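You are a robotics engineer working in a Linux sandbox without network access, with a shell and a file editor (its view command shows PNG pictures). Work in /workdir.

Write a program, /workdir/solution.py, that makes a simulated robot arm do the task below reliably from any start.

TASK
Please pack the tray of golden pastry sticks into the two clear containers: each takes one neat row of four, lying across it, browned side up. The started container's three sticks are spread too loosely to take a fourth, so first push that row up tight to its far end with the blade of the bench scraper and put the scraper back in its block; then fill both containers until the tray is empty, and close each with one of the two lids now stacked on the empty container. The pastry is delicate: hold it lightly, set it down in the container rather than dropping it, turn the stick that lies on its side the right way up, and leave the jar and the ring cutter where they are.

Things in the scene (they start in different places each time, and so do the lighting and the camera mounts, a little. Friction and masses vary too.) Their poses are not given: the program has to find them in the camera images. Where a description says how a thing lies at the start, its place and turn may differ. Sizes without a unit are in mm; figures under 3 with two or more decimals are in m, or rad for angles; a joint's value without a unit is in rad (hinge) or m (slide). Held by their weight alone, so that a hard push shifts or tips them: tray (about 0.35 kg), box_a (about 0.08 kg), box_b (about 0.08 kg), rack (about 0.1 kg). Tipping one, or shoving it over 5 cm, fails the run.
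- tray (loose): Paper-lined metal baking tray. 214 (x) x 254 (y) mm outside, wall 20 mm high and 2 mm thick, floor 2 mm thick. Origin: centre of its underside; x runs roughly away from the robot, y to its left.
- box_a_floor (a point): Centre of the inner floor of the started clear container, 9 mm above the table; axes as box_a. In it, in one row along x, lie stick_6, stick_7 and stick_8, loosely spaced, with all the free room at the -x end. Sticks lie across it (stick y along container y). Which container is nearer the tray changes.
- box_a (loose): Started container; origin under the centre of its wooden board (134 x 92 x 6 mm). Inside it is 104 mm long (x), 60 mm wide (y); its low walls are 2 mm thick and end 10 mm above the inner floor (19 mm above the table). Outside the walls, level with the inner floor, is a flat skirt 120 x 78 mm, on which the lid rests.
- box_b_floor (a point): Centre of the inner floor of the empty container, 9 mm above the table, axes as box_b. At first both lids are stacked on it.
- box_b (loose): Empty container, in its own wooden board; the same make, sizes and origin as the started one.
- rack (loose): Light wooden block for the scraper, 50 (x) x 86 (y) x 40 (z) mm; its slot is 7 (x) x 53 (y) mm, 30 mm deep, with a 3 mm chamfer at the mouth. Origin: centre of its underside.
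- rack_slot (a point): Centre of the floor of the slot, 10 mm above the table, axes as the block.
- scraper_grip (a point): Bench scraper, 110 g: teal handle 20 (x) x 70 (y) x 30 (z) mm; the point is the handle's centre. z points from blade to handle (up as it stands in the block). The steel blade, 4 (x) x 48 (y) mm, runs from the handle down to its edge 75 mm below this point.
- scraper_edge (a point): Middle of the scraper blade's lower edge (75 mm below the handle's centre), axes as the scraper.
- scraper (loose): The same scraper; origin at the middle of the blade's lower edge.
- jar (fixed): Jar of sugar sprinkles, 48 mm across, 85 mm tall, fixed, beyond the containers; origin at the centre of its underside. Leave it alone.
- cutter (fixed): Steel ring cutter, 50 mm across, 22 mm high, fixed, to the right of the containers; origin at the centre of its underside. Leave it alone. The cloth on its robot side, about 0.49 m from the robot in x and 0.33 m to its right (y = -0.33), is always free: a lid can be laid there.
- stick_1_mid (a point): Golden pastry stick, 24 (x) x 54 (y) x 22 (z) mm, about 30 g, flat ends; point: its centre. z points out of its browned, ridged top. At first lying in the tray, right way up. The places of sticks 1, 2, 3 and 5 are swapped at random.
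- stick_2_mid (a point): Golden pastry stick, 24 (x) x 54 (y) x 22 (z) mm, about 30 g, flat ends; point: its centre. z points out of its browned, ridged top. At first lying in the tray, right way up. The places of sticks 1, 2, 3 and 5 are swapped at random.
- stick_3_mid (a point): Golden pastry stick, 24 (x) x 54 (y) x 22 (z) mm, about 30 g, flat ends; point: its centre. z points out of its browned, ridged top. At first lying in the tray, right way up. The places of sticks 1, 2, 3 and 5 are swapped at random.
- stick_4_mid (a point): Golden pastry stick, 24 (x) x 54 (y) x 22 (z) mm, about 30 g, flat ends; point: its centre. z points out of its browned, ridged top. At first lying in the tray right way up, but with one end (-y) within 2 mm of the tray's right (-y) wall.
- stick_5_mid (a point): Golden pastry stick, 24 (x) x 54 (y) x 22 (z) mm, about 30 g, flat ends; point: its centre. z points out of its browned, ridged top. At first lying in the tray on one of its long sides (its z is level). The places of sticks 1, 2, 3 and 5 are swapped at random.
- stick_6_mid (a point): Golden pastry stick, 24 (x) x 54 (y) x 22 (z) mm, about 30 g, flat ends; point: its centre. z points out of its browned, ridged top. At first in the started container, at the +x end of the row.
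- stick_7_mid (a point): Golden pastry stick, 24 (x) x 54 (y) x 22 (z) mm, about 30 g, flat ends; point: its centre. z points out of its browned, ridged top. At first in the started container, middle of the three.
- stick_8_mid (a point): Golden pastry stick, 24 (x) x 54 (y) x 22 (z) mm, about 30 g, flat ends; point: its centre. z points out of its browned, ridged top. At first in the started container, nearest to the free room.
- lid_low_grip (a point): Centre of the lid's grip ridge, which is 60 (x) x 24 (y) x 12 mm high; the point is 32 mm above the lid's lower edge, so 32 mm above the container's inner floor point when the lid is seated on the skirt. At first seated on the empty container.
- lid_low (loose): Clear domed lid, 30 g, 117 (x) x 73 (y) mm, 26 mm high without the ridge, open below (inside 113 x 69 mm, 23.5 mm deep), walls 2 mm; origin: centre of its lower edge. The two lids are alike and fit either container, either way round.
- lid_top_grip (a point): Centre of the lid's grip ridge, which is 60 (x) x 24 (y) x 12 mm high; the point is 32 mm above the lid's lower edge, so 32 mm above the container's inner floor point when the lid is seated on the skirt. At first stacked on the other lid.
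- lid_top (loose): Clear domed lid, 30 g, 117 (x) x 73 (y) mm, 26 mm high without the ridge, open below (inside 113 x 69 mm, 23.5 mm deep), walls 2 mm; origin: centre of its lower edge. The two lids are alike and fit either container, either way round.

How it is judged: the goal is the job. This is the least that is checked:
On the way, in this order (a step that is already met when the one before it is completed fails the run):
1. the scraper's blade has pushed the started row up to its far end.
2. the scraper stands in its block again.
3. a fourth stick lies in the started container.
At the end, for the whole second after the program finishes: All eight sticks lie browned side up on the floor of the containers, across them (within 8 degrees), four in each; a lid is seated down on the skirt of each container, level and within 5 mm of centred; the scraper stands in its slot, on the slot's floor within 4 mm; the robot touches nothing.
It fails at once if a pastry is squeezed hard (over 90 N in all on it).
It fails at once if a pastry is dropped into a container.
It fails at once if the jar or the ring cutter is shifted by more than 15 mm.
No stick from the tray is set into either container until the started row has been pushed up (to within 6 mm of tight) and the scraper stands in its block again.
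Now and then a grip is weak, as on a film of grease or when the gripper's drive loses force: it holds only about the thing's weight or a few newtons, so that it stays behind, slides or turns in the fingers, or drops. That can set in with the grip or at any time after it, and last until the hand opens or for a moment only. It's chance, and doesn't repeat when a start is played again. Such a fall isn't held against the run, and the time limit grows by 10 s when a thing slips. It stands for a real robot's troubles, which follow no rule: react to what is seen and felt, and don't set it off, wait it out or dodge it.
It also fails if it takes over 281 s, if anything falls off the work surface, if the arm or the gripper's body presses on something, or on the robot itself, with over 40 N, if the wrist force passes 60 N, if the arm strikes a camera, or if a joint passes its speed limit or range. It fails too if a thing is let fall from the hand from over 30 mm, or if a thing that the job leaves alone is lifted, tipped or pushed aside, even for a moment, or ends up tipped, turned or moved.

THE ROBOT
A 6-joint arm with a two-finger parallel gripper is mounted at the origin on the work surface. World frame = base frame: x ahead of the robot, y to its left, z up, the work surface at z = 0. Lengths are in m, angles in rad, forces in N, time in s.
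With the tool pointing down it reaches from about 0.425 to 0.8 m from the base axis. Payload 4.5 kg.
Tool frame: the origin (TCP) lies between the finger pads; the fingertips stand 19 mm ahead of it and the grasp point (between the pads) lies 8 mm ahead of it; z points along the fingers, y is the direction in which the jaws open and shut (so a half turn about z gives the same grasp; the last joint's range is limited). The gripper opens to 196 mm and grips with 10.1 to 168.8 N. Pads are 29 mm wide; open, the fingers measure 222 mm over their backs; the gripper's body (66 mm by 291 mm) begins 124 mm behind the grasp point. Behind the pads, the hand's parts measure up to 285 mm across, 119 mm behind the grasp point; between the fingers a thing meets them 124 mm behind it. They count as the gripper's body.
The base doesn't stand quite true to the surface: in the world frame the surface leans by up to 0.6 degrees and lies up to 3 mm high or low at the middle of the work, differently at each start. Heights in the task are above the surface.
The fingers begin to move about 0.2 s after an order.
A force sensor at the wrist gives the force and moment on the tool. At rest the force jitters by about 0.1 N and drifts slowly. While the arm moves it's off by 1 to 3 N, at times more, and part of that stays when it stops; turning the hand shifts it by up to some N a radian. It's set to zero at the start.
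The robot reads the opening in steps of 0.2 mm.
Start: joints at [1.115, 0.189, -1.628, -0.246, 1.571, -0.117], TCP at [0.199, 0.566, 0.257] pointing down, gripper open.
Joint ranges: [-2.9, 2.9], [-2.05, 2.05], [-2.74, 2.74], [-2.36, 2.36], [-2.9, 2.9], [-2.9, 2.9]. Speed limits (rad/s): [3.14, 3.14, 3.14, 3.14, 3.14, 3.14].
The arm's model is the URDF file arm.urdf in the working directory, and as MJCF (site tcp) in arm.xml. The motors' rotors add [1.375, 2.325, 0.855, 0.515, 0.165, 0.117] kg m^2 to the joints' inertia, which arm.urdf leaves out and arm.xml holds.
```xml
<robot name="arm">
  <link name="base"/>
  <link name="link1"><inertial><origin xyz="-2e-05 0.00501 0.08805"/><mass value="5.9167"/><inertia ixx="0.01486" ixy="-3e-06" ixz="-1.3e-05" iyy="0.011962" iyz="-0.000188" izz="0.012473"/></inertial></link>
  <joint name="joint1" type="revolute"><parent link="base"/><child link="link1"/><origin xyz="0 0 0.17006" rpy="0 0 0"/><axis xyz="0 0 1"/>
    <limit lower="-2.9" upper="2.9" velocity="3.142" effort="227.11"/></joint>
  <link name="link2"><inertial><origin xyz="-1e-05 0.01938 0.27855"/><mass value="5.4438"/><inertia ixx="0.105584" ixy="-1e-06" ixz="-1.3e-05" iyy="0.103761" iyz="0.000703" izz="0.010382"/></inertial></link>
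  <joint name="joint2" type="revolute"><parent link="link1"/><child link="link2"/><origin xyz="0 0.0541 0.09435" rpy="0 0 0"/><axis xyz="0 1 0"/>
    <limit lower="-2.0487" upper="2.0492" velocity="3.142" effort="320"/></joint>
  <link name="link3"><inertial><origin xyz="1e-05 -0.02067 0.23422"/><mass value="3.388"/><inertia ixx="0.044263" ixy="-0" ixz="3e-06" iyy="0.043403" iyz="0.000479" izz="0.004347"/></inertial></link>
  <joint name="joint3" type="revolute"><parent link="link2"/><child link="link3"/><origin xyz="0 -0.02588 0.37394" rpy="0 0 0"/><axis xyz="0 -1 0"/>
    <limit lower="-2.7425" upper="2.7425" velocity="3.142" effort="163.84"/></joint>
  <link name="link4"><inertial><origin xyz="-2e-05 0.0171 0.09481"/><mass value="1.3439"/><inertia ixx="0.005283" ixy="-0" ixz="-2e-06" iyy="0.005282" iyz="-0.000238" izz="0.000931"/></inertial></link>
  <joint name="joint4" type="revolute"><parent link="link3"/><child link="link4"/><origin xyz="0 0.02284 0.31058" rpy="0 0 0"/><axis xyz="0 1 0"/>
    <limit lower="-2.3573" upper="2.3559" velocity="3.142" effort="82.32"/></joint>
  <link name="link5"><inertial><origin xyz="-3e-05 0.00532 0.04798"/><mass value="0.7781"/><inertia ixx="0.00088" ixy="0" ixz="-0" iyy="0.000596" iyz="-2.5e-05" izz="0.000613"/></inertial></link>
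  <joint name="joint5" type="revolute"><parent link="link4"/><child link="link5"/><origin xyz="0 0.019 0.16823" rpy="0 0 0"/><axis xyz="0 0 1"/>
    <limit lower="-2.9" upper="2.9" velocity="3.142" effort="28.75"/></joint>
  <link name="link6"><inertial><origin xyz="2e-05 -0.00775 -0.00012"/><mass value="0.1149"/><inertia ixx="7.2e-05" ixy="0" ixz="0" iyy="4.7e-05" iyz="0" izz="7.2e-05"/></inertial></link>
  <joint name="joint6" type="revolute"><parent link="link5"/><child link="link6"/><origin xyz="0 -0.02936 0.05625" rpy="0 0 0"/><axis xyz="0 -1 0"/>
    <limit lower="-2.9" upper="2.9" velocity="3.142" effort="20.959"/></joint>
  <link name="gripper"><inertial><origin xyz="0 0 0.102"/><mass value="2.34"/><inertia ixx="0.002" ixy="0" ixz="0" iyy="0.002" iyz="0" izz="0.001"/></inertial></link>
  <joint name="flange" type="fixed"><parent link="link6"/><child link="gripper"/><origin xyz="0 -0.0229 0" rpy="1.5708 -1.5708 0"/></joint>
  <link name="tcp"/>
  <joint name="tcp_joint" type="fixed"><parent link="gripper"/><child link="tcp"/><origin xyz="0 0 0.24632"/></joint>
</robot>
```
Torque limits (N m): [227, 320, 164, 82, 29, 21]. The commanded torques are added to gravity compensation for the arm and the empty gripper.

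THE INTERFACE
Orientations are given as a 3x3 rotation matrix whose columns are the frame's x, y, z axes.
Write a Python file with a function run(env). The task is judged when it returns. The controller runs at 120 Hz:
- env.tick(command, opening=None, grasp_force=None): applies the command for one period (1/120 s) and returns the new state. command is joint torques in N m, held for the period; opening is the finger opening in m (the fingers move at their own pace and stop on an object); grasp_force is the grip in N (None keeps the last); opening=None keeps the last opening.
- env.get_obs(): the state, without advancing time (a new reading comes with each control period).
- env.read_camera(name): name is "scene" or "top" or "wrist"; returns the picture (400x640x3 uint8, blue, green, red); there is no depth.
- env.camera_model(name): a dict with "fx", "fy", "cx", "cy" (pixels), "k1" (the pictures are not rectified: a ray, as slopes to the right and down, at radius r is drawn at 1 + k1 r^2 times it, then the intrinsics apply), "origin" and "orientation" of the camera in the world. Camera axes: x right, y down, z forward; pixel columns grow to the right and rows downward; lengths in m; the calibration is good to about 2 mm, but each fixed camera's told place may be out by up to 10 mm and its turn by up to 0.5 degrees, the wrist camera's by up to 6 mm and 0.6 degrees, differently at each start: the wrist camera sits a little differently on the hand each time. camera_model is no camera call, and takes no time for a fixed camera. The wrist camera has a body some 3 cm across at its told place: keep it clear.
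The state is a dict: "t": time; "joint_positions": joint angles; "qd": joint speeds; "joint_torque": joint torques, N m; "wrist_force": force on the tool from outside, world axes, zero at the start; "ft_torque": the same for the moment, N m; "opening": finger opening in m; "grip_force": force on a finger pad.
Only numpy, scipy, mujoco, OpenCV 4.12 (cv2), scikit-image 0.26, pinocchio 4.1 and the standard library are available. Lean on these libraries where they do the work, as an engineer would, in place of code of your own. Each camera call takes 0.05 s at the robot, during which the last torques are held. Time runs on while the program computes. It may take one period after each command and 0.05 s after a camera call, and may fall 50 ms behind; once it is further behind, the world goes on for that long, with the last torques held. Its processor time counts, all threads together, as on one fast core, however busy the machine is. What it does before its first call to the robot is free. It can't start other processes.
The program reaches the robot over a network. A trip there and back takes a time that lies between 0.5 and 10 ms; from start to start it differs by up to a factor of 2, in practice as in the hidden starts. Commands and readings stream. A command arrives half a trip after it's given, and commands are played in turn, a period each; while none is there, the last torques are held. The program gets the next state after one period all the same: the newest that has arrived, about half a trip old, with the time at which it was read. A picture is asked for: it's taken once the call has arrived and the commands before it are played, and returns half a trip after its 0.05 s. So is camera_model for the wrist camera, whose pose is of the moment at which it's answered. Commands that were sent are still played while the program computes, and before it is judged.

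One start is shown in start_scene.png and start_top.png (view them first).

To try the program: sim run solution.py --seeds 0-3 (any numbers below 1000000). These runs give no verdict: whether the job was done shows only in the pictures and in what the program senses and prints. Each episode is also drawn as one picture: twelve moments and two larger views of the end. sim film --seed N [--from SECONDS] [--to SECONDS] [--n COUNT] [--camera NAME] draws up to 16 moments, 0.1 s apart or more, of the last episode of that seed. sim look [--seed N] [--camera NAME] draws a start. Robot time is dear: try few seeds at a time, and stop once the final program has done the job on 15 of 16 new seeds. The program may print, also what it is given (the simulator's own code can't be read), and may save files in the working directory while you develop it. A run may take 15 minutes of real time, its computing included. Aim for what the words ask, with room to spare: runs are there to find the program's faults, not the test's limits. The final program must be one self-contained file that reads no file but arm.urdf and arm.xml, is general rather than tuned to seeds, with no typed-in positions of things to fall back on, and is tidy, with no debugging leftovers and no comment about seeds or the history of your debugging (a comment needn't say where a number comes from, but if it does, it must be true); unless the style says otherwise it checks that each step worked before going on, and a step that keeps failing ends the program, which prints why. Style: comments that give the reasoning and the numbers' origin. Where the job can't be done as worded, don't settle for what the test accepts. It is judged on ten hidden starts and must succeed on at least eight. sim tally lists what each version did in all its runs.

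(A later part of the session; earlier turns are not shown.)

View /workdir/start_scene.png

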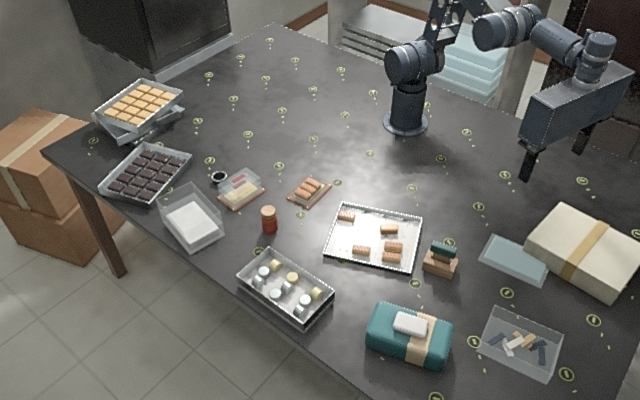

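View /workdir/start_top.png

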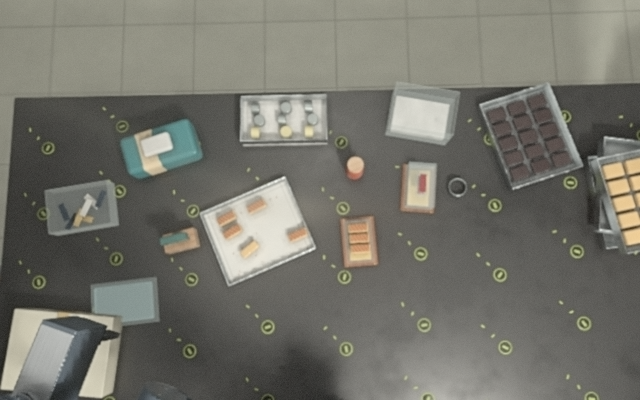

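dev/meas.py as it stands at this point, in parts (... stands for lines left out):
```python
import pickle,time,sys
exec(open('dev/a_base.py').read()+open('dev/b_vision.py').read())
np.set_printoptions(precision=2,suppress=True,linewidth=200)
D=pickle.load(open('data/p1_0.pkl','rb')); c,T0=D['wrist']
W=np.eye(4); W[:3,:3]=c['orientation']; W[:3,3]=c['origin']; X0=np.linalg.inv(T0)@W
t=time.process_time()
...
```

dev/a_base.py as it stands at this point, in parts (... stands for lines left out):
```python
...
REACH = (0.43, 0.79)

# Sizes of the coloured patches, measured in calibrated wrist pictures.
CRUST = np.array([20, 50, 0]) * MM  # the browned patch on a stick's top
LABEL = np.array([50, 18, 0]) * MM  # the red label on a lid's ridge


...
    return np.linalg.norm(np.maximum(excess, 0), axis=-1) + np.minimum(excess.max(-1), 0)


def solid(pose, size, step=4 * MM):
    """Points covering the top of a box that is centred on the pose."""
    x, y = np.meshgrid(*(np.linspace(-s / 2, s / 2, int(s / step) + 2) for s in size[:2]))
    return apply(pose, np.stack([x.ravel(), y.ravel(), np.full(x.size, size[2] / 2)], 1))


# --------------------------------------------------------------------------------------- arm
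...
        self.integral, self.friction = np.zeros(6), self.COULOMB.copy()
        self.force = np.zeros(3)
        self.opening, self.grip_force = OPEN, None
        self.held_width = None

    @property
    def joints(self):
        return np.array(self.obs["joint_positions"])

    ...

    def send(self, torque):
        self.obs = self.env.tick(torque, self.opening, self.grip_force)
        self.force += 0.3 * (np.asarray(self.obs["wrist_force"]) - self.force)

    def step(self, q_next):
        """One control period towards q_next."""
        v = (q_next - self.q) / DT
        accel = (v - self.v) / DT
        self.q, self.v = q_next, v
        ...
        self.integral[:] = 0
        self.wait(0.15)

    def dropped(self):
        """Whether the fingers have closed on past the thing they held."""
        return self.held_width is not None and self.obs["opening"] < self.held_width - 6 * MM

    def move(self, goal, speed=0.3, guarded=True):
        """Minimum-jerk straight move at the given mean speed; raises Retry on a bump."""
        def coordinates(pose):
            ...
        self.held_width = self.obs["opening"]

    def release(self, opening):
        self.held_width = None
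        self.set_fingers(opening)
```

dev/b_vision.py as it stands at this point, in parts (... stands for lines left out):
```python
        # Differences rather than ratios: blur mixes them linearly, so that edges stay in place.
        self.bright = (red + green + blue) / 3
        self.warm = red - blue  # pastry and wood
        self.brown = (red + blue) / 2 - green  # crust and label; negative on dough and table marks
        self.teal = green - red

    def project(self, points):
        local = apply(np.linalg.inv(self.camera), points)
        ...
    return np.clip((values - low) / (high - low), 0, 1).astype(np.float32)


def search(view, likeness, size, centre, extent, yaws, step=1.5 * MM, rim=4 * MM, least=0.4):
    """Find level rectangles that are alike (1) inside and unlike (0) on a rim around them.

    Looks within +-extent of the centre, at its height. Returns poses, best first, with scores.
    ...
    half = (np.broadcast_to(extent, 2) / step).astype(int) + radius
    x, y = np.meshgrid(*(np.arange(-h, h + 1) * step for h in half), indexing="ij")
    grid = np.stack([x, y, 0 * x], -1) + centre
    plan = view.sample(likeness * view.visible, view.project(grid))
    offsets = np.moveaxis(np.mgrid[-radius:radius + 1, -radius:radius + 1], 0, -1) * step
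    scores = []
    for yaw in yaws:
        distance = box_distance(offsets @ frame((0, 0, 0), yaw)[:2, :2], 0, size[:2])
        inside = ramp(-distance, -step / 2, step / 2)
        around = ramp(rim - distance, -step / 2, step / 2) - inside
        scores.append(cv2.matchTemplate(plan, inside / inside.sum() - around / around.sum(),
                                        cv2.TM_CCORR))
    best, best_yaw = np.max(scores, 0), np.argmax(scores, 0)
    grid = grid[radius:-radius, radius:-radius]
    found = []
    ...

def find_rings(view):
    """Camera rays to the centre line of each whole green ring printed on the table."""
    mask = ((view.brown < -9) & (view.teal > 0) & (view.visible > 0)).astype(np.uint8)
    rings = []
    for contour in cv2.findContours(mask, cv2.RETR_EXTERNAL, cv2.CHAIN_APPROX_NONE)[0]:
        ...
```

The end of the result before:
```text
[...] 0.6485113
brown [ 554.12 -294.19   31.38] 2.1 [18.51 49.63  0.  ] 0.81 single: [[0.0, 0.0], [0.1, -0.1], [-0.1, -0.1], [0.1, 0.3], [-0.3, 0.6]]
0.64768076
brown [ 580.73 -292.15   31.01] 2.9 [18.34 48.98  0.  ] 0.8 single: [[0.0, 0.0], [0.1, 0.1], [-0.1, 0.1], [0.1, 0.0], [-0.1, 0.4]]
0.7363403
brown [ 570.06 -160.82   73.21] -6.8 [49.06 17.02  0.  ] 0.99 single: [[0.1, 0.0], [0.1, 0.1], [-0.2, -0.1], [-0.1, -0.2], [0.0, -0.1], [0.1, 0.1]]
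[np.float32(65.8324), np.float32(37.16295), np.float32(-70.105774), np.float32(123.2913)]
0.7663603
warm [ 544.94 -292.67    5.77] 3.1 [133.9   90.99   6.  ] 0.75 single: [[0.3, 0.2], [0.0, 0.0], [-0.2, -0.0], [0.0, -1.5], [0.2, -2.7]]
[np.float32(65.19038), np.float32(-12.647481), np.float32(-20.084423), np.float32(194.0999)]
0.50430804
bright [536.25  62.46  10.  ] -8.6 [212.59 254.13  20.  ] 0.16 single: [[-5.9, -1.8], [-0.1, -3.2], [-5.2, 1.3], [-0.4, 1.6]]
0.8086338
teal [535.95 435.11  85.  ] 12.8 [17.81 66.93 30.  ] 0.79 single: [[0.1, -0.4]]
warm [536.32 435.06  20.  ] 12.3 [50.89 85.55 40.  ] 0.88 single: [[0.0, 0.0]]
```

```bash
cd /workdir; python3 - <<'EOF'
import re
a=open('dev/a_base.py').read()
a=a.replace('CRUST = np.array([20, 50, 0]) * MM  # the browned patch on a stick\'s top\nLABEL = np.array([50, 18, 0]) * MM  # the red label on a lid\'s ridge',
'''CRUST = np.array([19, 49, 0]) * MM  # the browned patch on a stick's top
DOUGH = np.array([21, 52, 0]) * MM  # the lit part of a stick's plain face
LABEL = np.array([49, 17, 0]) * MM  # the red label on a lid's ridge
HANDLE_SEEN = np.array([18, 67, 30]) * MM  # the handle, less its rounded edges''')
a=a.replace('''def solid(pose, size, step=4 * MM):
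    """Points covering the top of a box that is centred on the pose."""
    x, y = np.meshgrid(*(np.linspace(-s / 2, s / 2, int(s / step) + 2) for s in size[:2]))
    return apply(pose, np.stack([x.ravel(), y.ravel(), np.full(x.size, size[2] / 2)], 1))
''','''def shell(pose, size, top=True, step=5 * MM):
    """Points on the sides, and the top, of a box that is centred on the pose."""
    size = np.asarray(size)
    axes = [np.linspace(-s / 2, s / 2, int(np.ceil(s / step)) + 1) for s in size]
    points = np.stack(np.meshgrid(*axes), -1).reshape(-1, 3)
    on_side = (np.abs(points[:, :2]) > size[:2] / 2 - 1e-9).any(1)
    return apply(pose, points[on_side | (top & (points[:, 2] > size[2] / 2 - 1e-9))])
''')
a=a.replace('''        self.held_width = None

    @property
    def joints''','''        self.held_width = None  # the opening at which the present grip closed
        self.lost_at = None  # the tool's pose when the fingers last closed on past their thing

    @property
    def joints''')
a=a.replace('''self.force)

    def step''','''self.force)
        if self.held_width is not None and self.obs["opening"] < self.held_width - 6 * MM:
            self.held_width, self.lost_at = None, self.pose

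    def step''')
a=a.replace('''    def dropped(self):
        """Whether the fingers have closed on past the thing they held."""
        return self.held_width is not None and self.obs["opening"] < self.held_width - 6 * MM

''','')
open('dev/a_base.py','w').write(a)
b=open('dev/b_vision.py').read()
b=b.replace('''        self.brown = (red + blue) / 2 - green  # crust and label; negative on dough and table marks
        self.teal = green - red
''','''        # Weighted so that grey and plain dough are both near zero: only crust and red things show.
        self.brown = 0.62 * red + 0.38 * blue - green
        self.teal = green - red
        # Measured hues: container floor -0.07, dough 0.02, crust and board 0.2, jar 0.4, label 0.7.
        self.hue = self.brown / np.maximum(self.warm, 20)

    def likeness(self, kind):
        """How much each pixel looks like a kind of surface, from 0 to 1."""
        warm = ramp(self.warm, 15, 40)
        if kind == "crust":
            return warm * ramp(self.hue, 0.06, 0.16) * ramp(-self.hue, -0.42, -0.33)
        if kind == "dough":
            return warm * ramp(self.hue, -0.06, -0.02) * ramp(-self.hue, -0.16, -0.08)
        if kind == "label":
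            return ramp(self.brown, 12, 25) * ramp(self.hue, 0.42, 0.55)
        if kind == "handle":
            return ramp(self.teal, 5, 20) * ramp(-self.warm, 0, 10)
        if kind == "tray":
            return np.maximum(ramp(self.bright, 60, 200), warm)
        return warm
''')
b=b.replace('def search(view, likeness, size,','def search(view, kind, size,').replace('"""Find level rectangles that are alike (1) inside and unlike (0) on a rim around them.','"""Find level rectangles that look like the kind of surface inside, and unlike it on a rim.')
b=b.replace('''    plan = view.sample(likeness * view.visible, view.project(grid))
''','''    pixels = view.project(grid)
    seen = view.sees(pixels).astype(np.float32)
    plan = view.sample(view.likeness(kind), pixels) * seen

    def mean_under(kernel):
        """Mean over the visible part; a mostly hidden place scores low instead."""
        total, share = (cv2.matchTemplate(image, kernel / kernel.sum(), cv2.TM_CCORR)
                        for image in (plan, seen))
        return total / np.maximum(share, 0.7)

''')
b=b.replace('''        scores.append(cv2.matchTemplate(plan, inside / inside.sum() - around / around.sum(),
                                        cv2.TM_CCORR))
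''','''        scores.append(mean_under(inside) - mean_under(around))
''')
b=b.replace("(view.brown < -9)","(view.brown < -8)")
open('dev/b_vision.py','w').write(b)
EOF
cat > dev/c_task.py <<'EOF'

def turns(limit, step, about=0.0):
    """Yaws to search: within +-limit degrees of a direction."""
    return about + np.radians(np.arange(-limit, limit + step / 2, step))


def best(found, name):
    if not found:
        raise Retry("the %s is not to be seen" % name)
    return found[0][0]


def refine(view, channel, pose, size, name, least=0.45, **options):
    pose, quality = fit([view], channel, pose, size, **options)
    if quality < least:
        raise Retry("the %s's outline does not fit (%.0f %%)" % (name, 100 * quality))
    return pose


def triangulate(views, channel, pose, size, heights):
    """Full pose of a patch of unknown height that was found in the first of two views."""
    eye = views[0].camera[:3, 3]
    trials = []
    for z in heights:
        place = eye + (pose[:3, 3] - eye) * (eye[2] - z) / (eye[2] - pose[2, 3])
        trials.append(fit(views, channel, frame(place, yaw_of(pose)), size, FREE, (5, 3, 2)))
    return max(trials, key=lambda trial: trial[1])


def lean_of(pose):
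    return np.arccos(min(pose[2, 2], 1.0))


@dataclass(eq=False)
class Stick:
    """A stick as it lies: the pose of its upper face's centre (y along it, z out of that face)."""

    face: np.ndarray
    kind: str  # which face is up: "crust" or "dough"

    @property
    def patch(self):
        """The channel and the size that its upper face is fitted with."""
        return ("brown", CRUST) if self.kind == "crust" else ("warm", DOUGH)

    @property
    def size(self):
        """A stick with a plain face up is taken to lie on its side."""
        return STICK if self.kind == "crust" else STICK[::-1]

    @property
    def centre(self):
        return self.face @ shift(z=-self.size[2] / 2)


def find_sticks(view, centre, extent, floor, yaws=turns(90, 7.5), kinds=("crust", "dough")):
    """All sticks lying flat on a floor of the given height, within +-extent of a place."""
    sticks = []
    for kind in kinds:
        model = Stick(np.eye(4), kind)
        channel, size = model.patch
        for pose, _ in search(view, kind, size, (*centre, floor + model.size[2]), extent, yaws):
            pose, quality = fit([view], channel, pose, size)
            if quality > 0.45 and all(apart(pose, other.face) > 18 * MM for other in sticks):
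                sticks.append(Stick(frame(pose[:3, 3], fold(yaw_of(pose))), kind))
    return sticks


def rough_layout(view):
    """Tray, scraper, lids, started container and jar in the top picture, good to 25 mm."""
    def find(name, kind, size, z, yaws, rim, accept):
        # The ring that the arm can reach, ahead of it; the jar stands a little beyond.
        found = search(view, kind, size, (0.62, 0.0, z), (0.24, 0.52), yaws, 3 * MM, rim, 0.15)
        return best([item for item in found if accept(item[0])], name)

    def in_reach(pose):
        return np.hypot(*pose[:2, 3]) < 0.8

    def off_tray(pose):
        return box_distance(relative(tray, pose)[:2, 3], 0, TRAY[:2]) > 10 * MM

    tray = find("tray", "tray", TRAY, TRAY[2], turns(45, 3), 12 * MM, in_reach)
    handle = find("scraper", "handle", HANDLE, 0.095, turns(45, 7.5), 9 * MM, in_reach)
    lids = find("lid", "label", LABEL, BOX_FLOOR + LID[2] + LID_HEIGHT, turns(30, 7.5), 6 * MM,
                in_reach)
    box = find("started container", "warm", BOARD, BOARD[2], turns(30, 5), 9 * MM,
               lambda p: in_reach(p) and off_tray(p) and min(apart(p, lids), apart(p, handle)) > 0.08)
    jar = find("jar", "warm", JAR, JAR[2] * 0.8, [0.0], 12 * MM,
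               lambda p: off_tray(p) and min(apart(p, q) for q in (lids, handle, box)) > 0.085)
    return tray, handle, lids, box, jar


# -------------------------------------------------------------------------------------- task

@dataclass(eq=False)
class Container:
    floor: np.ndarray  # pose of the inner floor's centre; the row is built from the +x end
    row: list  # the sticks that lie in their places, from the +x end

    def row_end(self):
        """Where the free room begins, along the container."""
        if not self.row:
            return BOX_INSIDE[0] / 2
        last = relative(self.floor, self.row[-1].centre)
        return apply(last, corners(STICK))[:, 0].min()


@dataclass
class Load:
    """What the hand holds: its reference pose in the tool's frame, and the room it needs."""

    offset: np.ndarray
    radius: float
    hang: float  # how far it reaches below the TCP


class Packer:
    LOOK = 0.13  # TCP height for pictures: the fingertips clear the scraper, the tallest thing
    OVERVIEW = 0.18  # high enough for the whole tray to be in the picture
    STICK_FORCE = 12.0  # near the gripper's least; 24 N in all against the 90 N limit
    LID_FORCE, SCRAPER_FORCE = 20.0, 45.0
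    # The pads are 5 mm wider than a stick. Held 3 mm off centre they stay off its neighbour, and
    # reaching 9.5 mm down its ends they stay 2.5 mm above the container's wall.
    PACKING_GRIP = hand((-3 * MM, 0, TIP - 9.5 * MM))

    def __init__(self, env):
        self.env, self.arm = env, Arm(env)
        self.load = None
        self.loose = []  # sticks in the tray
        self.arm.wait(0.1)
        self.arm.idle()
        self.lens = env.camera_model("wrist")
        self.mount = relative(self.arm.measured, self.told_pose(self.lens))

    @staticmethod
    def told_pose(lens):
        pose = shift(*lens["origin"])
        pose[:3, :3] = lens["orientation"]
        return pose

    def say(self, text):
        print("%5.1f s  %s" % (self.arm.obs["t"], text))

    def attempt(self, name, step, *args, tries=4):
        """Run a step, which starts from what it sees, until it goes through."""
        for _ in range(tries):
            try:
                return step(*args)
            except Retry as trouble:
                self.say("%s: %s" % (name, trouble))
                self.arm.rise(self.arm.pose[2, 3] + 15 * MM, 0.05)
        raise Failed("%s went wrong %d times" % (name, tries))

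    # ---- looking

    def picture(self):
        self.arm.wait(0.15)
        self.arm.idle()
        image = self.env.read_camera("wrist")
        self.arm.idle()
        tool = self.arm.measured
        return View(image, self.lens, tool @ self.mount, tool, self.arm.obs["opening"])

    def look_from(self, place, height=LOOK, yaw=0.0):
        """A picture with the camera straight above a place, where heights matter least."""
        xy = np.asarray(place[:2]) - apply(hand((0, 0, 0), yaw), self.mount[:3, 3])[:2]
        xy *= np.clip(np.hypot(*xy), *REACH) / np.hypot(*xy)
        if self.load is None:
            self.arm.opening = max(self.arm.opening, 0.13)  # out of the picture's middle
        self.travel(hand((*xy, height), yaw), stay_up=True)
        return self.picture()

    def look_twice(self, place):
        """From above, and from 110 mm to the side, which gives heights."""
        side = (0, -0.11 * np.sign(place[1]))
        return [self.look_from(place), self.look_from(np.asarray(place[:2]) + side)]

    def survey(self):
        """Find everything, and calibrate the wrist camera and the table's plane on the way."""
        lens = self.env.camera_model("top")
        self.arm.idle()
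        top = View(self.env.read_camera("top"), lens, self.told_pose(lens))
        tray, handle, lids, box, jar = rough_layout(top)
        self.tray, self.jar = tray, at_height(jar, JAR[2] / 2)
        self.rack, self.handle = at_height(handle, RACK[2] / 2), handle
        self.lids = [lids @ shift(z=-LID[2]), lids]
        self.started = Container(at_height(box, BOX_FLOOR), [])
        self.empty = Container(at_height(lids, BOX_FLOOR), [])
        self.calibrate((tray[:2, 3] + box[:2, 3] + lids[:2, 3]) / 3)
        self.attempt("finding the tray", self.survey_tray)
        # The top camera's error is nearly the same at the jar as at the tray.
        self.jar[:2, 3] += self.tray[:2, 3] - tray[:2, 3]

    def calibrate(self, middle):
        """Turning the hand shows the mount's sideways error; tilting it shows the rest."""
        x, y = np.clip(middle[0], 0.52, 0.58), middle[1]
        stations = [(0, 0.2, 0, 0), (-0.04, 0, 0, 0.4), (0, -0.12, 1.5, 0), (0, 0, 1.5, 0.45),
                    (0, -0.05, 0.7, -0.3), (0, 0, -1.4, 0.45), (0, 0.1, -1.4, 0),
                    (-0.05, -0.15, -0.7, 0.3), (-0.05, -0.1, 0, 0), (-0.05, 0.15, 0.7, 0.3)]
        views = []
        for dx, dy, yaw, tilt in stations:
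            self.arm.move(hand((x + dx, y + dy, self.OVERVIEW), yaw, tilt), 0.35)
            views.append(self.picture())
            if len(views) >= 7:  # the last three only serve when too few rings were seen
                mount, base, error = calibrate(views, self.mount)
                if error < 0.5 * MM:
                    break
        if error > 1.2 * MM:
            raise Failed("too few table marks were seen to calibrate the wrist camera")
        self.mount, self.arm.base = mount, base
        self.say("calibrated to %.2f mm" % (error / MM))

    def survey_tray(self):
        self.arm.opening = OPEN
        view = self.look_from(self.tray[:2, 3] + (0.02, 0), self.OVERVIEW)
        found = search(view, "tray", TRAY, (*self.tray[:2, 3], TRAY[2]), 30 * MM,
                       turns(6, 1.5, yaw_of(self.tray)), 2.5 * MM, 8 * MM, 0.05)
        self.tray = refine(view, "bright", best(found, "tray"), TRAY * (1, 1, 0), "tray", 0.3)
        extent = np.abs(self.tray[:2, :2]) @ TRAY[:2] / 2
        self.loose = [stick for stick in find_sticks(view, self.tray[:2, 3], extent, TRAY_FLOOR)
                      if self.inside_tray(stick.face) > 9 * MM]

    def inside_tray(self, pose):
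        return -box_distance(relative(self.tray, pose)[:2, 3], 0, TRAY[:2])

    def inspect(self, box, yaw=0.0):
        """Measure a container and its row of sticks; returns the picture."""
        view = self.look_from(box.floor[:2, 3], yaw=yaw)
        found = search(view, "warm", BOARD, (*box.floor[:2, 3], BOARD[2]), 30 * MM,
                       turns(12, 3, yaw_of(box.floor)), 2 * MM, 5 * MM, 0.3)
        board = refine(view, "warm", best(found, "container"), BOARD * (1, 1, 0), "container")
        box.floor = at_height(board, BOX_FLOOR)
        box.row = []
        sticks = find_sticks(view, box.floor[:2, 3], (55 * MM, 20 * MM), BOX_FLOOR,
                             turns(6, 3, yaw_of(box.floor)), ["crust"])
        for stick in sorted(sticks, key=lambda s: -relative(box.floor, s.face)[0, 3]):
            place = relative(box.floor, stick.face)
            # 1.5 mm is allowed for the measurement; the task allows 8 degrees.
            within = np.abs(place[:2, 3]) < (BOX_INSIDE - STICK[:2]) / 2 + 1.5 * MM
            if within.all() and abs(yaw_of(place)) < np.radians(6.5):
                box.row.append(stick)
        return view

    # ---- keeping clear

    def obstacles(self, ignore=None):
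        """Points on everything that stands on the table near the work."""
        parts = [shell(at_height(self.tray, TRAY[2] / 2), TRAY - (3 * MM, 3 * MM, 0), top=False),
                 shell(self.jar, JAR + (20 * MM, 20 * MM, 0), step=10 * MM),
                 shell(self.rack, RACK, step=8 * MM)]
        if self.handle is not None:
            parts.append(shell(self.handle @ shift(z=-15 * MM), HANDLE * (1, 1, 2), step=8 * MM))
        for lid in self.lids:
            parts.append(shell(lid @ shift(z=-LID_HEIGHT / 2), (*LID[:2], LID_HEIGHT), step=8 * MM))
        for box in (self.started, self.empty):
            wall = BOX_RIM - BOX_FLOOR
            parts.append(shell(box.floor @ shift(z=wall / 2), (*BOX_INSIDE + 2 * MM, wall), False))
            parts.append(shell(box.floor @ shift(z=-wall / 2), (*BOARD[:2], wall), step=10 * MM))
        parts += [shell(stick.centre, stick.size)
                  for stick in self.loose + self.started.row + self.empty.row if stick is not ignore]
        return np.vstack(parts)

    def clearance(self, tool, opening, points):
        """Least distance from the fingers, and 10 mm less from the bulkier parts, to the points."""
        local = apply(np.linalg.inv(tool), points)
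        local = local[np.abs(local[:, 1]) < 0.18]
        body = box_distance(local, (0, 0, -0.23), (0.066, 0.291, 0.238)).min()
        camera = box_distance(local, self.mount[:3, 3], (0.04, 0.04, 0.04)).min()
        local[:, 1] = np.abs(local[:, 1])
        fingers = box_distance(local, (0, (opening + FINGER) / 2, TIP - 0.07), (PAD, FINGER, 0.14))
        return min(fingers.min(), body - 10 * MM, camera - 10 * MM)

    def travel(self, goal, stay_up=False):
        """Up, across and down, no higher than need be, so that a slip is a short fall."""
        arm = self.arm
        arm.idle()
        radius, hang = max(arm.opening, arm.obs["opening"]) / 2 + FINGER + PAD / 2, TIP
        if self.load is not None:
            radius, hang = max(radius, self.load.radius), self.load.hang
        start = arm.pose
        points, way = self.obstacles(), goal[:2, 3] - start[:2, 3]
        along = np.clip((points[:, :2] - start[:2, 3]) @ way / (way @ way + 1e-12), 0, 1)
        near = np.linalg.norm(points[:, :2] - start[:2, 3] - along[:, None] * way, axis=1)
        height = points[near < radius + 12 * MM, 2].max(initial=STICK[0]) + hang + 12 * MM
        if min(-start[2, 2], -goal[2, 2]) < 0.95:
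            height = max(height, 0.075)  # a tilted hand's body then passes above the scraper
        arm.rise(height, 0.15)
        self.check_load()
        arm.move(at_height(goal, max(height, goal[2, 3])))
        self.check_load()
        if not stay_up:
            arm.move(goal, 0.12)
            self.check_load()

    # ---- holding

    def check_load(self):
        if self.load is not None and self.arm.held_width is None:
            self.load = None
            raise Retry("it slipped out of the fingers")

    def approach(self, tool, opening):
        """Bring the open fingers down around a thing; slowly where they could meet it."""
        self.arm.opening = opening
        self.travel(shift(z=30 * MM) @ tool)
        self.arm.set_fingers(opening)
        self.arm.move(tool, 0.04)

    def take(self, thing, width, force, radius, hang):
        """Close the fingers, which centres the thing between them and squares it to them."""
        self.arm.wait(0.1)
        self.arm.grip(width, force)
        offset = relative(self.arm.measured, thing)
        offset[1, 3] = 0
        self.load = Load(offset, radius, hang)

    def tool_for(self, thing):
        """The tool pose that puts the held thing at a pose."""
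        return thing @ np.linalg.inv(self.load.offset)

    def set_down(self, thing, allowed):
        """Lower the held thing until it is borne; more than `allowed` too high is not its place."""
        height = self.tool_for(thing)[2, 3]
        touched = self.arm.touch_down(height - 3 * MM)
        self.check_load()
        if touched is not None and touched > height + allowed:
            raise Retry("it met something %.1f mm too high" % ((touched - height) / MM))

    def let_go(self, spread=8 * MM):
        self.load = None
        self.arm.release(self.arm.obs["opening"] + spread)
        self.arm.rise(self.arm.pose[2, 3] + 28 * MM, 0.06)

    # ---- the scraper

    def find_scraper(self):
        """Measure the block, and the handle above it; whether the scraper stands in the slot."""
        view = self.look_from(self.rack[:2, 3], self.LOOK + 0.01, np.pi / 2)
        self.find_rack(view)
        standing = at_height(self.rack, SLOT_FLOOR + BLADE[2])
        found = search(view, "handle", HANDLE_SEEN, standing[:3, 3] + (0, 0, 0.01), 15 * MM,
                       turns(6, 3, yaw_of(standing)))
        if not found:
            self.handle = None
            return False
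        self.handle = refine(view, "teal", at_height(found[0][0], standing[2, 3]), HANDLE_SEEN,
                             "handle")
        return True

    def find_rack(self, view):
        found = search(view, "warm", RACK, (*self.rack[:2, 3], RACK[2]), 35 * MM,
                       turns(15, 3, yaw_of(self.rack)), least=0.2)
        top = refine(view, "warm", best(found, "block"), RACK * (1, 1, 0), "block")
        self.rack = at_height(top, RACK[2] / 2)

    def take_scraper(self):
        if not self.find_scraper():
            raise Failed("the scraper is not in its block")
        # The scraper can lean in its slot. Closing above the slot stands it up without
        # dragging the block.
        along = relative(self.rack, self.handle)[1, 3]
        handle = at_height(self.rack @ shift(y=along), SLOT_FLOOR + BLADE[2])
        self.approach(handle @ hand((0, 0, 7 * MM), np.pi / 2), HANDLE[0] + 26 * MM)
        # It is carried 10 mm higher than it hangs, in case it creeps down in the fingers.
        self.take(handle @ shift(z=-BLADE[2]), HANDLE[0], self.SCRAPER_FORCE, 40 * MM,
                  BLADE[2] + 17 * MM)
        self.handle = None
        self.arm.rise(self.arm.pose[2, 3] + 40 * MM, 0.05)
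        self.check_load()

    def slack(self):
        """How far the started row's near end is from where it would be if the row were tight."""
        box = self.started
        self.inspect(box, np.pi / 2)
        if len(box.row) != 3:
            raise Retry("%d sticks are seen in the started row instead of 3" % len(box.row))
        return BOX_INSIDE[0] / 2 - 2.5 * STICK[0] - relative(box.floor, box.row[-1].face)[0, 3]

    def push_row(self):
        if self.load is None:
            self.take_scraper()
        box = self.started
        for _ in range(3):
            slack = self.slack()
            if slack < 1.5 * MM:
                return self.say("the row is pushed up, %.1f mm from tight" % (slack / MM))
            entry = box.floor @ shift(x=(box.row_end() - BOX_INSIDE[0] / 2) / 2)
            self.travel(self.tool_for(entry @ shift(z=35 * MM)))
            self.arm.move(self.tool_for(entry @ shift(z=12 * MM)), 0.04)
            self.set_down(entry, 9 * MM)
            self.arm.rise(self.arm.pose[2, 3] + 2 * MM, 0.02)
            # The container slides at a force too small to feel, so the push is by distance.
            end = BOX_INSIDE[0] / 2 - 3 * STICK[0] - BLADE[0] / 2 + 0.5 * MM
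            height = self.arm.pose[2, 3]
            self.arm.move(at_height(self.tool_for(box.floor @ shift(x=end)), height), 0.015)
            self.arm.wait(0.1)
            self.arm.move(at_height(self.tool_for(box.floor @ shift(x=end - 4 * MM)), height), 0.02)
            self.arm.rise(height + 30 * MM, 0.06)
        raise Retry("the row stays loose")

    def return_scraper(self):
        if self.load is not None:
            self.find_rack(self.look_from(self.rack[:2, 3], yaw=np.pi / 2))
            slot = at_height(self.rack, SLOT_FLOOR)
            self.travel(self.tool_for(slot @ shift(z=45 * MM)))
            self.set_down(slot, 15 * MM)
            self.let_go(20 * MM)
            self.handle = at_height(self.rack, SLOT_FLOOR + BLADE[2])
        if not self.find_scraper():
            raise Failed("the scraper is not in its block")
        self.say("the scraper stands in its block")

    # ---- the sticks

    def grips(self, stick):
        """Upright grips on a stick, best first: (tool in the face's frame, width, opening)."""
        width, length, _ = stick.size
        for depth, spread in ((14 * MM, 14 * MM), (9 * MM, 8 * MM)):
            ways = [((x * MM, 0), 0, length) for x in (0, -4, 4, -9, 9)]
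            ways += [((0, y * MM), np.pi / 2, width) for y in (0, -10, 10, -20, 20)]
            for place, turn, across in ways:
                yaw = fold(yaw_of(stick.face) + turn) - yaw_of(stick.face)
                yield hand((*place, TIP - depth), yaw), across, across + spread

    def fits(self, tool, opening, points, margin=2.5 * MM):
        return self.clearance(tool, opening, points) > margin and self.arm.can_reach(tool)

    def take_stick(self, stick, tool, width, opening):
        self.approach(tool, opening)
        self.take(stick.face, width, self.STICK_FORCE, 35 * MM, TIP + 14 * MM)
        if stick in self.loose:
            self.loose.remove(stick)

    def free_spot(self, stick, suits):
        """The nearest place and turn on the tray's floor that leaves room and suits the caller."""
        points = self.obstacles(stick)
        points = points[points[:, 2] > TRAY_FLOOR]
        spots = [at_height(self.tray @ shift(x * 0.02, y * 0.02), TRAY_FLOOR + stick.size[2])
                 for x in range(-3, 4) for y in range(-4, 5)]
        # 52 mm round a stick's centre is enough for an end grip, however the stick is turned.
        spots = [s for s in spots if np.linalg.norm(points[:, :2] - s[:2, 3], axis=1).min() > 0.052]
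        for spot in sorted(spots, key=lambda s: apart(s, stick.face) + 1.5 * apart(s, self.tray)):
            for turn in sorted(np.arange(-6, 6) * np.pi / 6, key=abs):
                face = frame(spot[:3, 3], yaw_of(stick.face) + turn)
                if suits(face, points):
                    return face
        return None

    def lay_in_tray(self, face, kind):
        self.travel(self.tool_for(shift(z=10 * MM) @ face))
        self.set_down(face, 8 * MM)
        self.let_go(12 * MM)
        self.loose.append(Stick(face, kind))

    def move_stick(self, stick, suits=lambda face, points: True):
        """Carry a stick, as it lies, to a free spot in the tray."""
        self.arm.idle()
        points = self.obstacles(stick)
        for margin in (2.5 * MM, 0.5 * MM):
            for grip, width, opening in self.grips(stick):
                if not self.fits(stick.face @ grip, opening, points, margin):
                    continue
                spot = self.free_spot(stick, lambda face, points: suits(face, points) and self.fits(
                    face @ grip, width + 12 * MM, points))
                if spot is not None:
                    self.take_stick(stick, stick.face @ grip, width, opening)
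                    self.lay_in_tray(spot, stick.kind)
                    return True
        return False

    @staticmethod
    def slanted_grip(size, tilt, turn):
        """An end grip from 45 degrees, in the frame of the upper face.

        The fingertips stop 2.5 mm short of the stick's axis, which keeps their lower corner
        some 3 mm above the floor both before and after a quarter turn.
        """
        return (shift(z=-size[2] / 2) @ hand((0, 0, 0), 0, tilt) @ frame((0, 0, 0), turn)
                @ shift(z=-TIP - 2.5 * MM))

    def crust_side(self, stick):
        """Turn the stick's frame so that its x points out of the crust, if that is on a side."""
        hues = []
        for sign in (1, -1):
            face = stick.face @ frame((0, 0, 0), np.pi * (sign < 0))
            view = self.look_from(apply(face, np.array([0.11, 0, 0])))
            side = face @ frame((stick.size[0] / 2, 0, -10 * MM), 0, np.pi / 2)
            hues.append((view.colour("hue", shell(side, (8 * MM, 40 * MM, 0), step=2 * MM)), face))
            if hues[-1][0] > 0.17:
                break
        stick.face = max(hues, key=lambda item: np.nan_to_num(item[0]))[1]

    def turn_stick(self, stick):
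        """Roll a stick a quarter turn, crust upwards: grip it at +45 degrees, lay it at -45."""
        self.crust_side(stick)
        opening = STICK[1] + 14 * MM
        ways = [(self.slanted_grip(stick.size, np.pi / 4, turn),
                 self.slanted_grip(STICK, -np.pi / 4, turn)) for turn in (0, np.pi)]
        points = self.obstacles(stick)
        for before, after in ways:
            if not self.fits(stick.face @ before, opening, points):
                continue
            turned = Stick(stick.face, "crust")
            self.loose.remove(stick)
            spot = self.free_spot(turned, lambda face, points: self.fits(face @ after, opening, points))
            self.loose.append(stick)
            if spot is not None:
                self.take_stick(stick, stick.face @ before, STICK[1], opening)
                self.load.offset = np.linalg.inv(after)
                self.lay_in_tray(spot, "crust")
                return True

        # The wrist cannot slant every way everywhere: first lay the stick where it can.
        def can_roll(face, points):
            return any(all(self.fits(face @ grip, opening, points, 6 * MM) for grip in way)
                       for way in ways)

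        return self.move_stick(stick, can_roll)

    def look_closely(self, stick):
        view = self.look_from(stick.face[:2, 3])
        stick.face = refine(view, stick.patch[0], stick.face, stick.patch[1], "stick")

    def pack_stick(self, stick, box):
        self.look_closely(stick)
        self.take_stick(stick, stick.face @ self.PACKING_GRIP, STICK[1], STICK[1] + 12 * MM)
        count = len(box.row)
        view = self.inspect(box)
        if len(box.row) != count:
            raise Retry("the container's row has changed")
        # In the fingers a stick can only slide along the pads or turn about its own axis.
        held = view.tool @ self.load.offset
        seen = refine(view, "brown", held, CRUST, "held stick",
                      freedom=(5 * MM, 2 * MM, 1 * MM, 0, 0.05, 0.05))
        creep = relative(held, seen)[0, 3]
        if abs(creep) > 2.5 * MM:
            raise Retry("the stick has moved %.1f mm in the fingers" % (creep / MM))
        self.load.offset = self.load.offset @ shift(x=creep)

        # Go down 4 mm from the row, then close up to it just above the floor.
        def place(gap, lift):
            return box.floor @ shift(box.row_end() - gap - STICK[0] / 2, 0, STICK[2] + lift)

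        room = box.row_end() + BOX_INSIDE[0] / 2 - STICK[0]
        gap = min(4 * MM, room / 2)
        self.travel(self.tool_for(place(gap, 28 * MM)))
        self.arm.move(self.tool_for(place(gap, 3 * MM)), 0.03)
        self.arm.move(self.tool_for(place(min(gap, 0.7 * MM), 3 * MM)), 0.01)
        self.set_down(place(0, 0), 2.8 * MM)
        self.let_go()
        self.inspect(box)
        if len(box.row) != count + 1:
            raise Retry("the stick does not lie as it should")
        self.say("a stick is packed, %d in the row" % len(box.row))

    def put_back(self):
        """Lay a stick that is still in the hand back in the tray, to grip it afresh."""
        held = Stick(frame(self.tray[:3, 3], 0), "crust")
        spot = self.free_spot(held, lambda face, points: self.fits(
            self.tool_for(face), self.arm.obs["opening"] + 12 * MM, points))
        if spot is None:
            raise Failed("there is no room in the tray for the stick in the hand")
        self.lay_in_tray(spot, "crust")

    def advance(self, box):
        """Do the next thing that filling a container needs, as the tray now looks."""
        if self.load is not None:
            self.put_back()
        self.survey_tray()
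        if len(self.loose) + len(self.started.row) + len(self.empty.row) < 8:
            raise Retry("a stick is missing")
        room = {stick: self.clearance(stick.face @ self.PACKING_GRIP, STICK[1] + 12 * MM,
                                      self.obstacles(stick))
                for stick in self.loose if stick.kind == "crust"}
        if room and max(room.values()) > 2.5 * MM:
            return self.pack_stick(max(room, key=room.get), box)
        # Sticks that are hemmed in come before those that need turning, which takes more room.
        for stick in sorted(self.loose, key=lambda s: s.kind):
            self.look_closely(stick)
            if self.move_stick(stick) if stick.kind == "crust" else self.turn_stick(stick):
                return self.say("a stick with its %s up is laid afresh" % stick.kind)
        raise Retry("no stick in the tray can be gripped")

    def fill(self, box):
        self.attempt("measuring the container", self.inspect, box)
        for _ in range(14):  # twice what the five sticks need
            if len(box.row) == 4:
                return
            self.attempt("filling", self.advance, box)
        if len(box.row) != 4:
            raise Failed("the container does not get full")

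    # ---- the lids

    def find_lid(self, index):
        """Measure a lid's label from two sides, since it may lie at any height."""
        known = self.lids[index]
        views = self.look_twice(known[:2, 3])
        found = search(views[0], "label", LABEL, known[:3, 3], 35 * MM, turns(90, 7.5))
        pose, quality = triangulate(views, "brown", best(found, "lid"), LABEL,
                                    known[2, 3] + np.array([0, -12, 12, -24, 24]) * MM)
        if quality < 0.6:
            raise Retry("the lid's outline does not fit")
        self.lids[index] = pose
        return pose

    def move_lid(self, index, box):
        """Put a lid on a container, or without one on the free spot."""
        label = self.find_lid(index)
        if lean_of(label) < np.radians(4):  # level, within what the pictures can tell
            label = frame(label[:3, 3], yaw_of(label))
        self.approach(label @ hand((0, 0, TIP - RIDGE[2] + 2.5 * MM)), RIDGE[1] + 14 * MM)
        self.take(label, RIDGE[1], self.LID_FORCE, 70 * MM, TIP + LID[2] + 3 * MM)
        others = self.lids
        self.lids = [lid for i, lid in enumerate(others) if i != index]
        try:
            self.arm.rise(self.arm.pose[2, 3] + 20 * MM, 0.04)
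            if box is None:
                goal, view = shift(*LID_PARK, LID_HEIGHT), self.picture()
            else:
                view = self.inspect(box)
                goal = box.floor @ shift(z=LID_HEIGHT)
            held = view.tool @ self.load.offset
            seen = refine(view, "brown", held, LABEL, "held lid",
                          freedom=(5 * MM, 2 * MM, 1 * MM, 0, 0.05, 0.05))
            self.load.offset = self.load.offset @ shift(x=relative(held, seen)[0, 3])
            self.travel(self.tool_for(goal @ shift(z=27 * MM)))
            self.arm.move(self.tool_for(goal @ shift(z=14 * MM)), 0.04)
            self.set_down(goal, 5 * MM)
            self.let_go()
            others[index] = goal
        finally:
            self.lids = others
        if box is not None:
            error = relative(goal, self.find_lid(index))
            if np.abs(error[:3, 3]).max() > 3.5 * MM or lean_of(error) > np.radians(4):
                raise Retry("the lid is not seated")
            self.say("a lid is seated, %.1f mm off centre" % (np.hypot(*error[:2, 3]) / MM))

    # ---- the job

    def work(self):
        low, top = 0, 1
        self.survey()
        self.attempt("pushing the row up", self.push_row)
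        self.attempt("returning the scraper", self.return_scraper)
        self.fill(self.started)
        # The empty container lies under both lids: one goes on the full one, the other waits.
        self.attempt("closing the started container", self.move_lid, top, self.started)
        self.attempt("laying the second lid aside", self.move_lid, low, None)
        self.fill(self.empty)
        self.attempt("closing the second container", self.move_lid, low, self.empty)


def run(env):
    packer = Packer(env)
    try:
        packer.work()
        packer.say("done")
    except (Failed, Retry) as reason:
        packer.say("stopped: %s" % reason)
    packer.arm.wait(0.2)
    packer.arm.idle()
EOF
cat > dev/build.sh <<'EOF'
cd /workdir; cat dev/a_base.py dev/b_vision.py dev/c_task.py > solution.py
EOF
sh dev/build.sh
cat > dev/rough.py <<'EOF'
import sys,pickle,time; sys.path.insert(0,'.')
from solution import *
D=pickle.load(open('data/p1_0.pkl','rb')); lens=D['top'][1]; out=[]
for i in range(4,28):
    im=cv2.imread(f'data/top_{i}.png'); t=time.process_time(); v=View(im,lens,Packer.told_pose(lens))
    try: L=rough_layout(v)
    except Retry as e: print(i,e); L=[]
    for p,s in zip(L,[TRAY,HANDLE,LABEL,BOARD,JAR]):
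        cv2.polylines(im,[v.project(apply(p,corners(s*(1,1,0))[[0,2,6,4]])).round().astype(np.int32)],True,(255,0,255),1)
    out.append(cv2.resize(im[130:320,110:540],None,fx=1.1,fy=1.1))
print(time.process_time()-t)
cv2.imwrite('m.png',np.vstack([np.hstack(out[i:i+4]) for i in range(0,24,4)]))
EOF
python3 dev/rough.py
```

View /workdir/m.png

```text
0.43674710600000033
```

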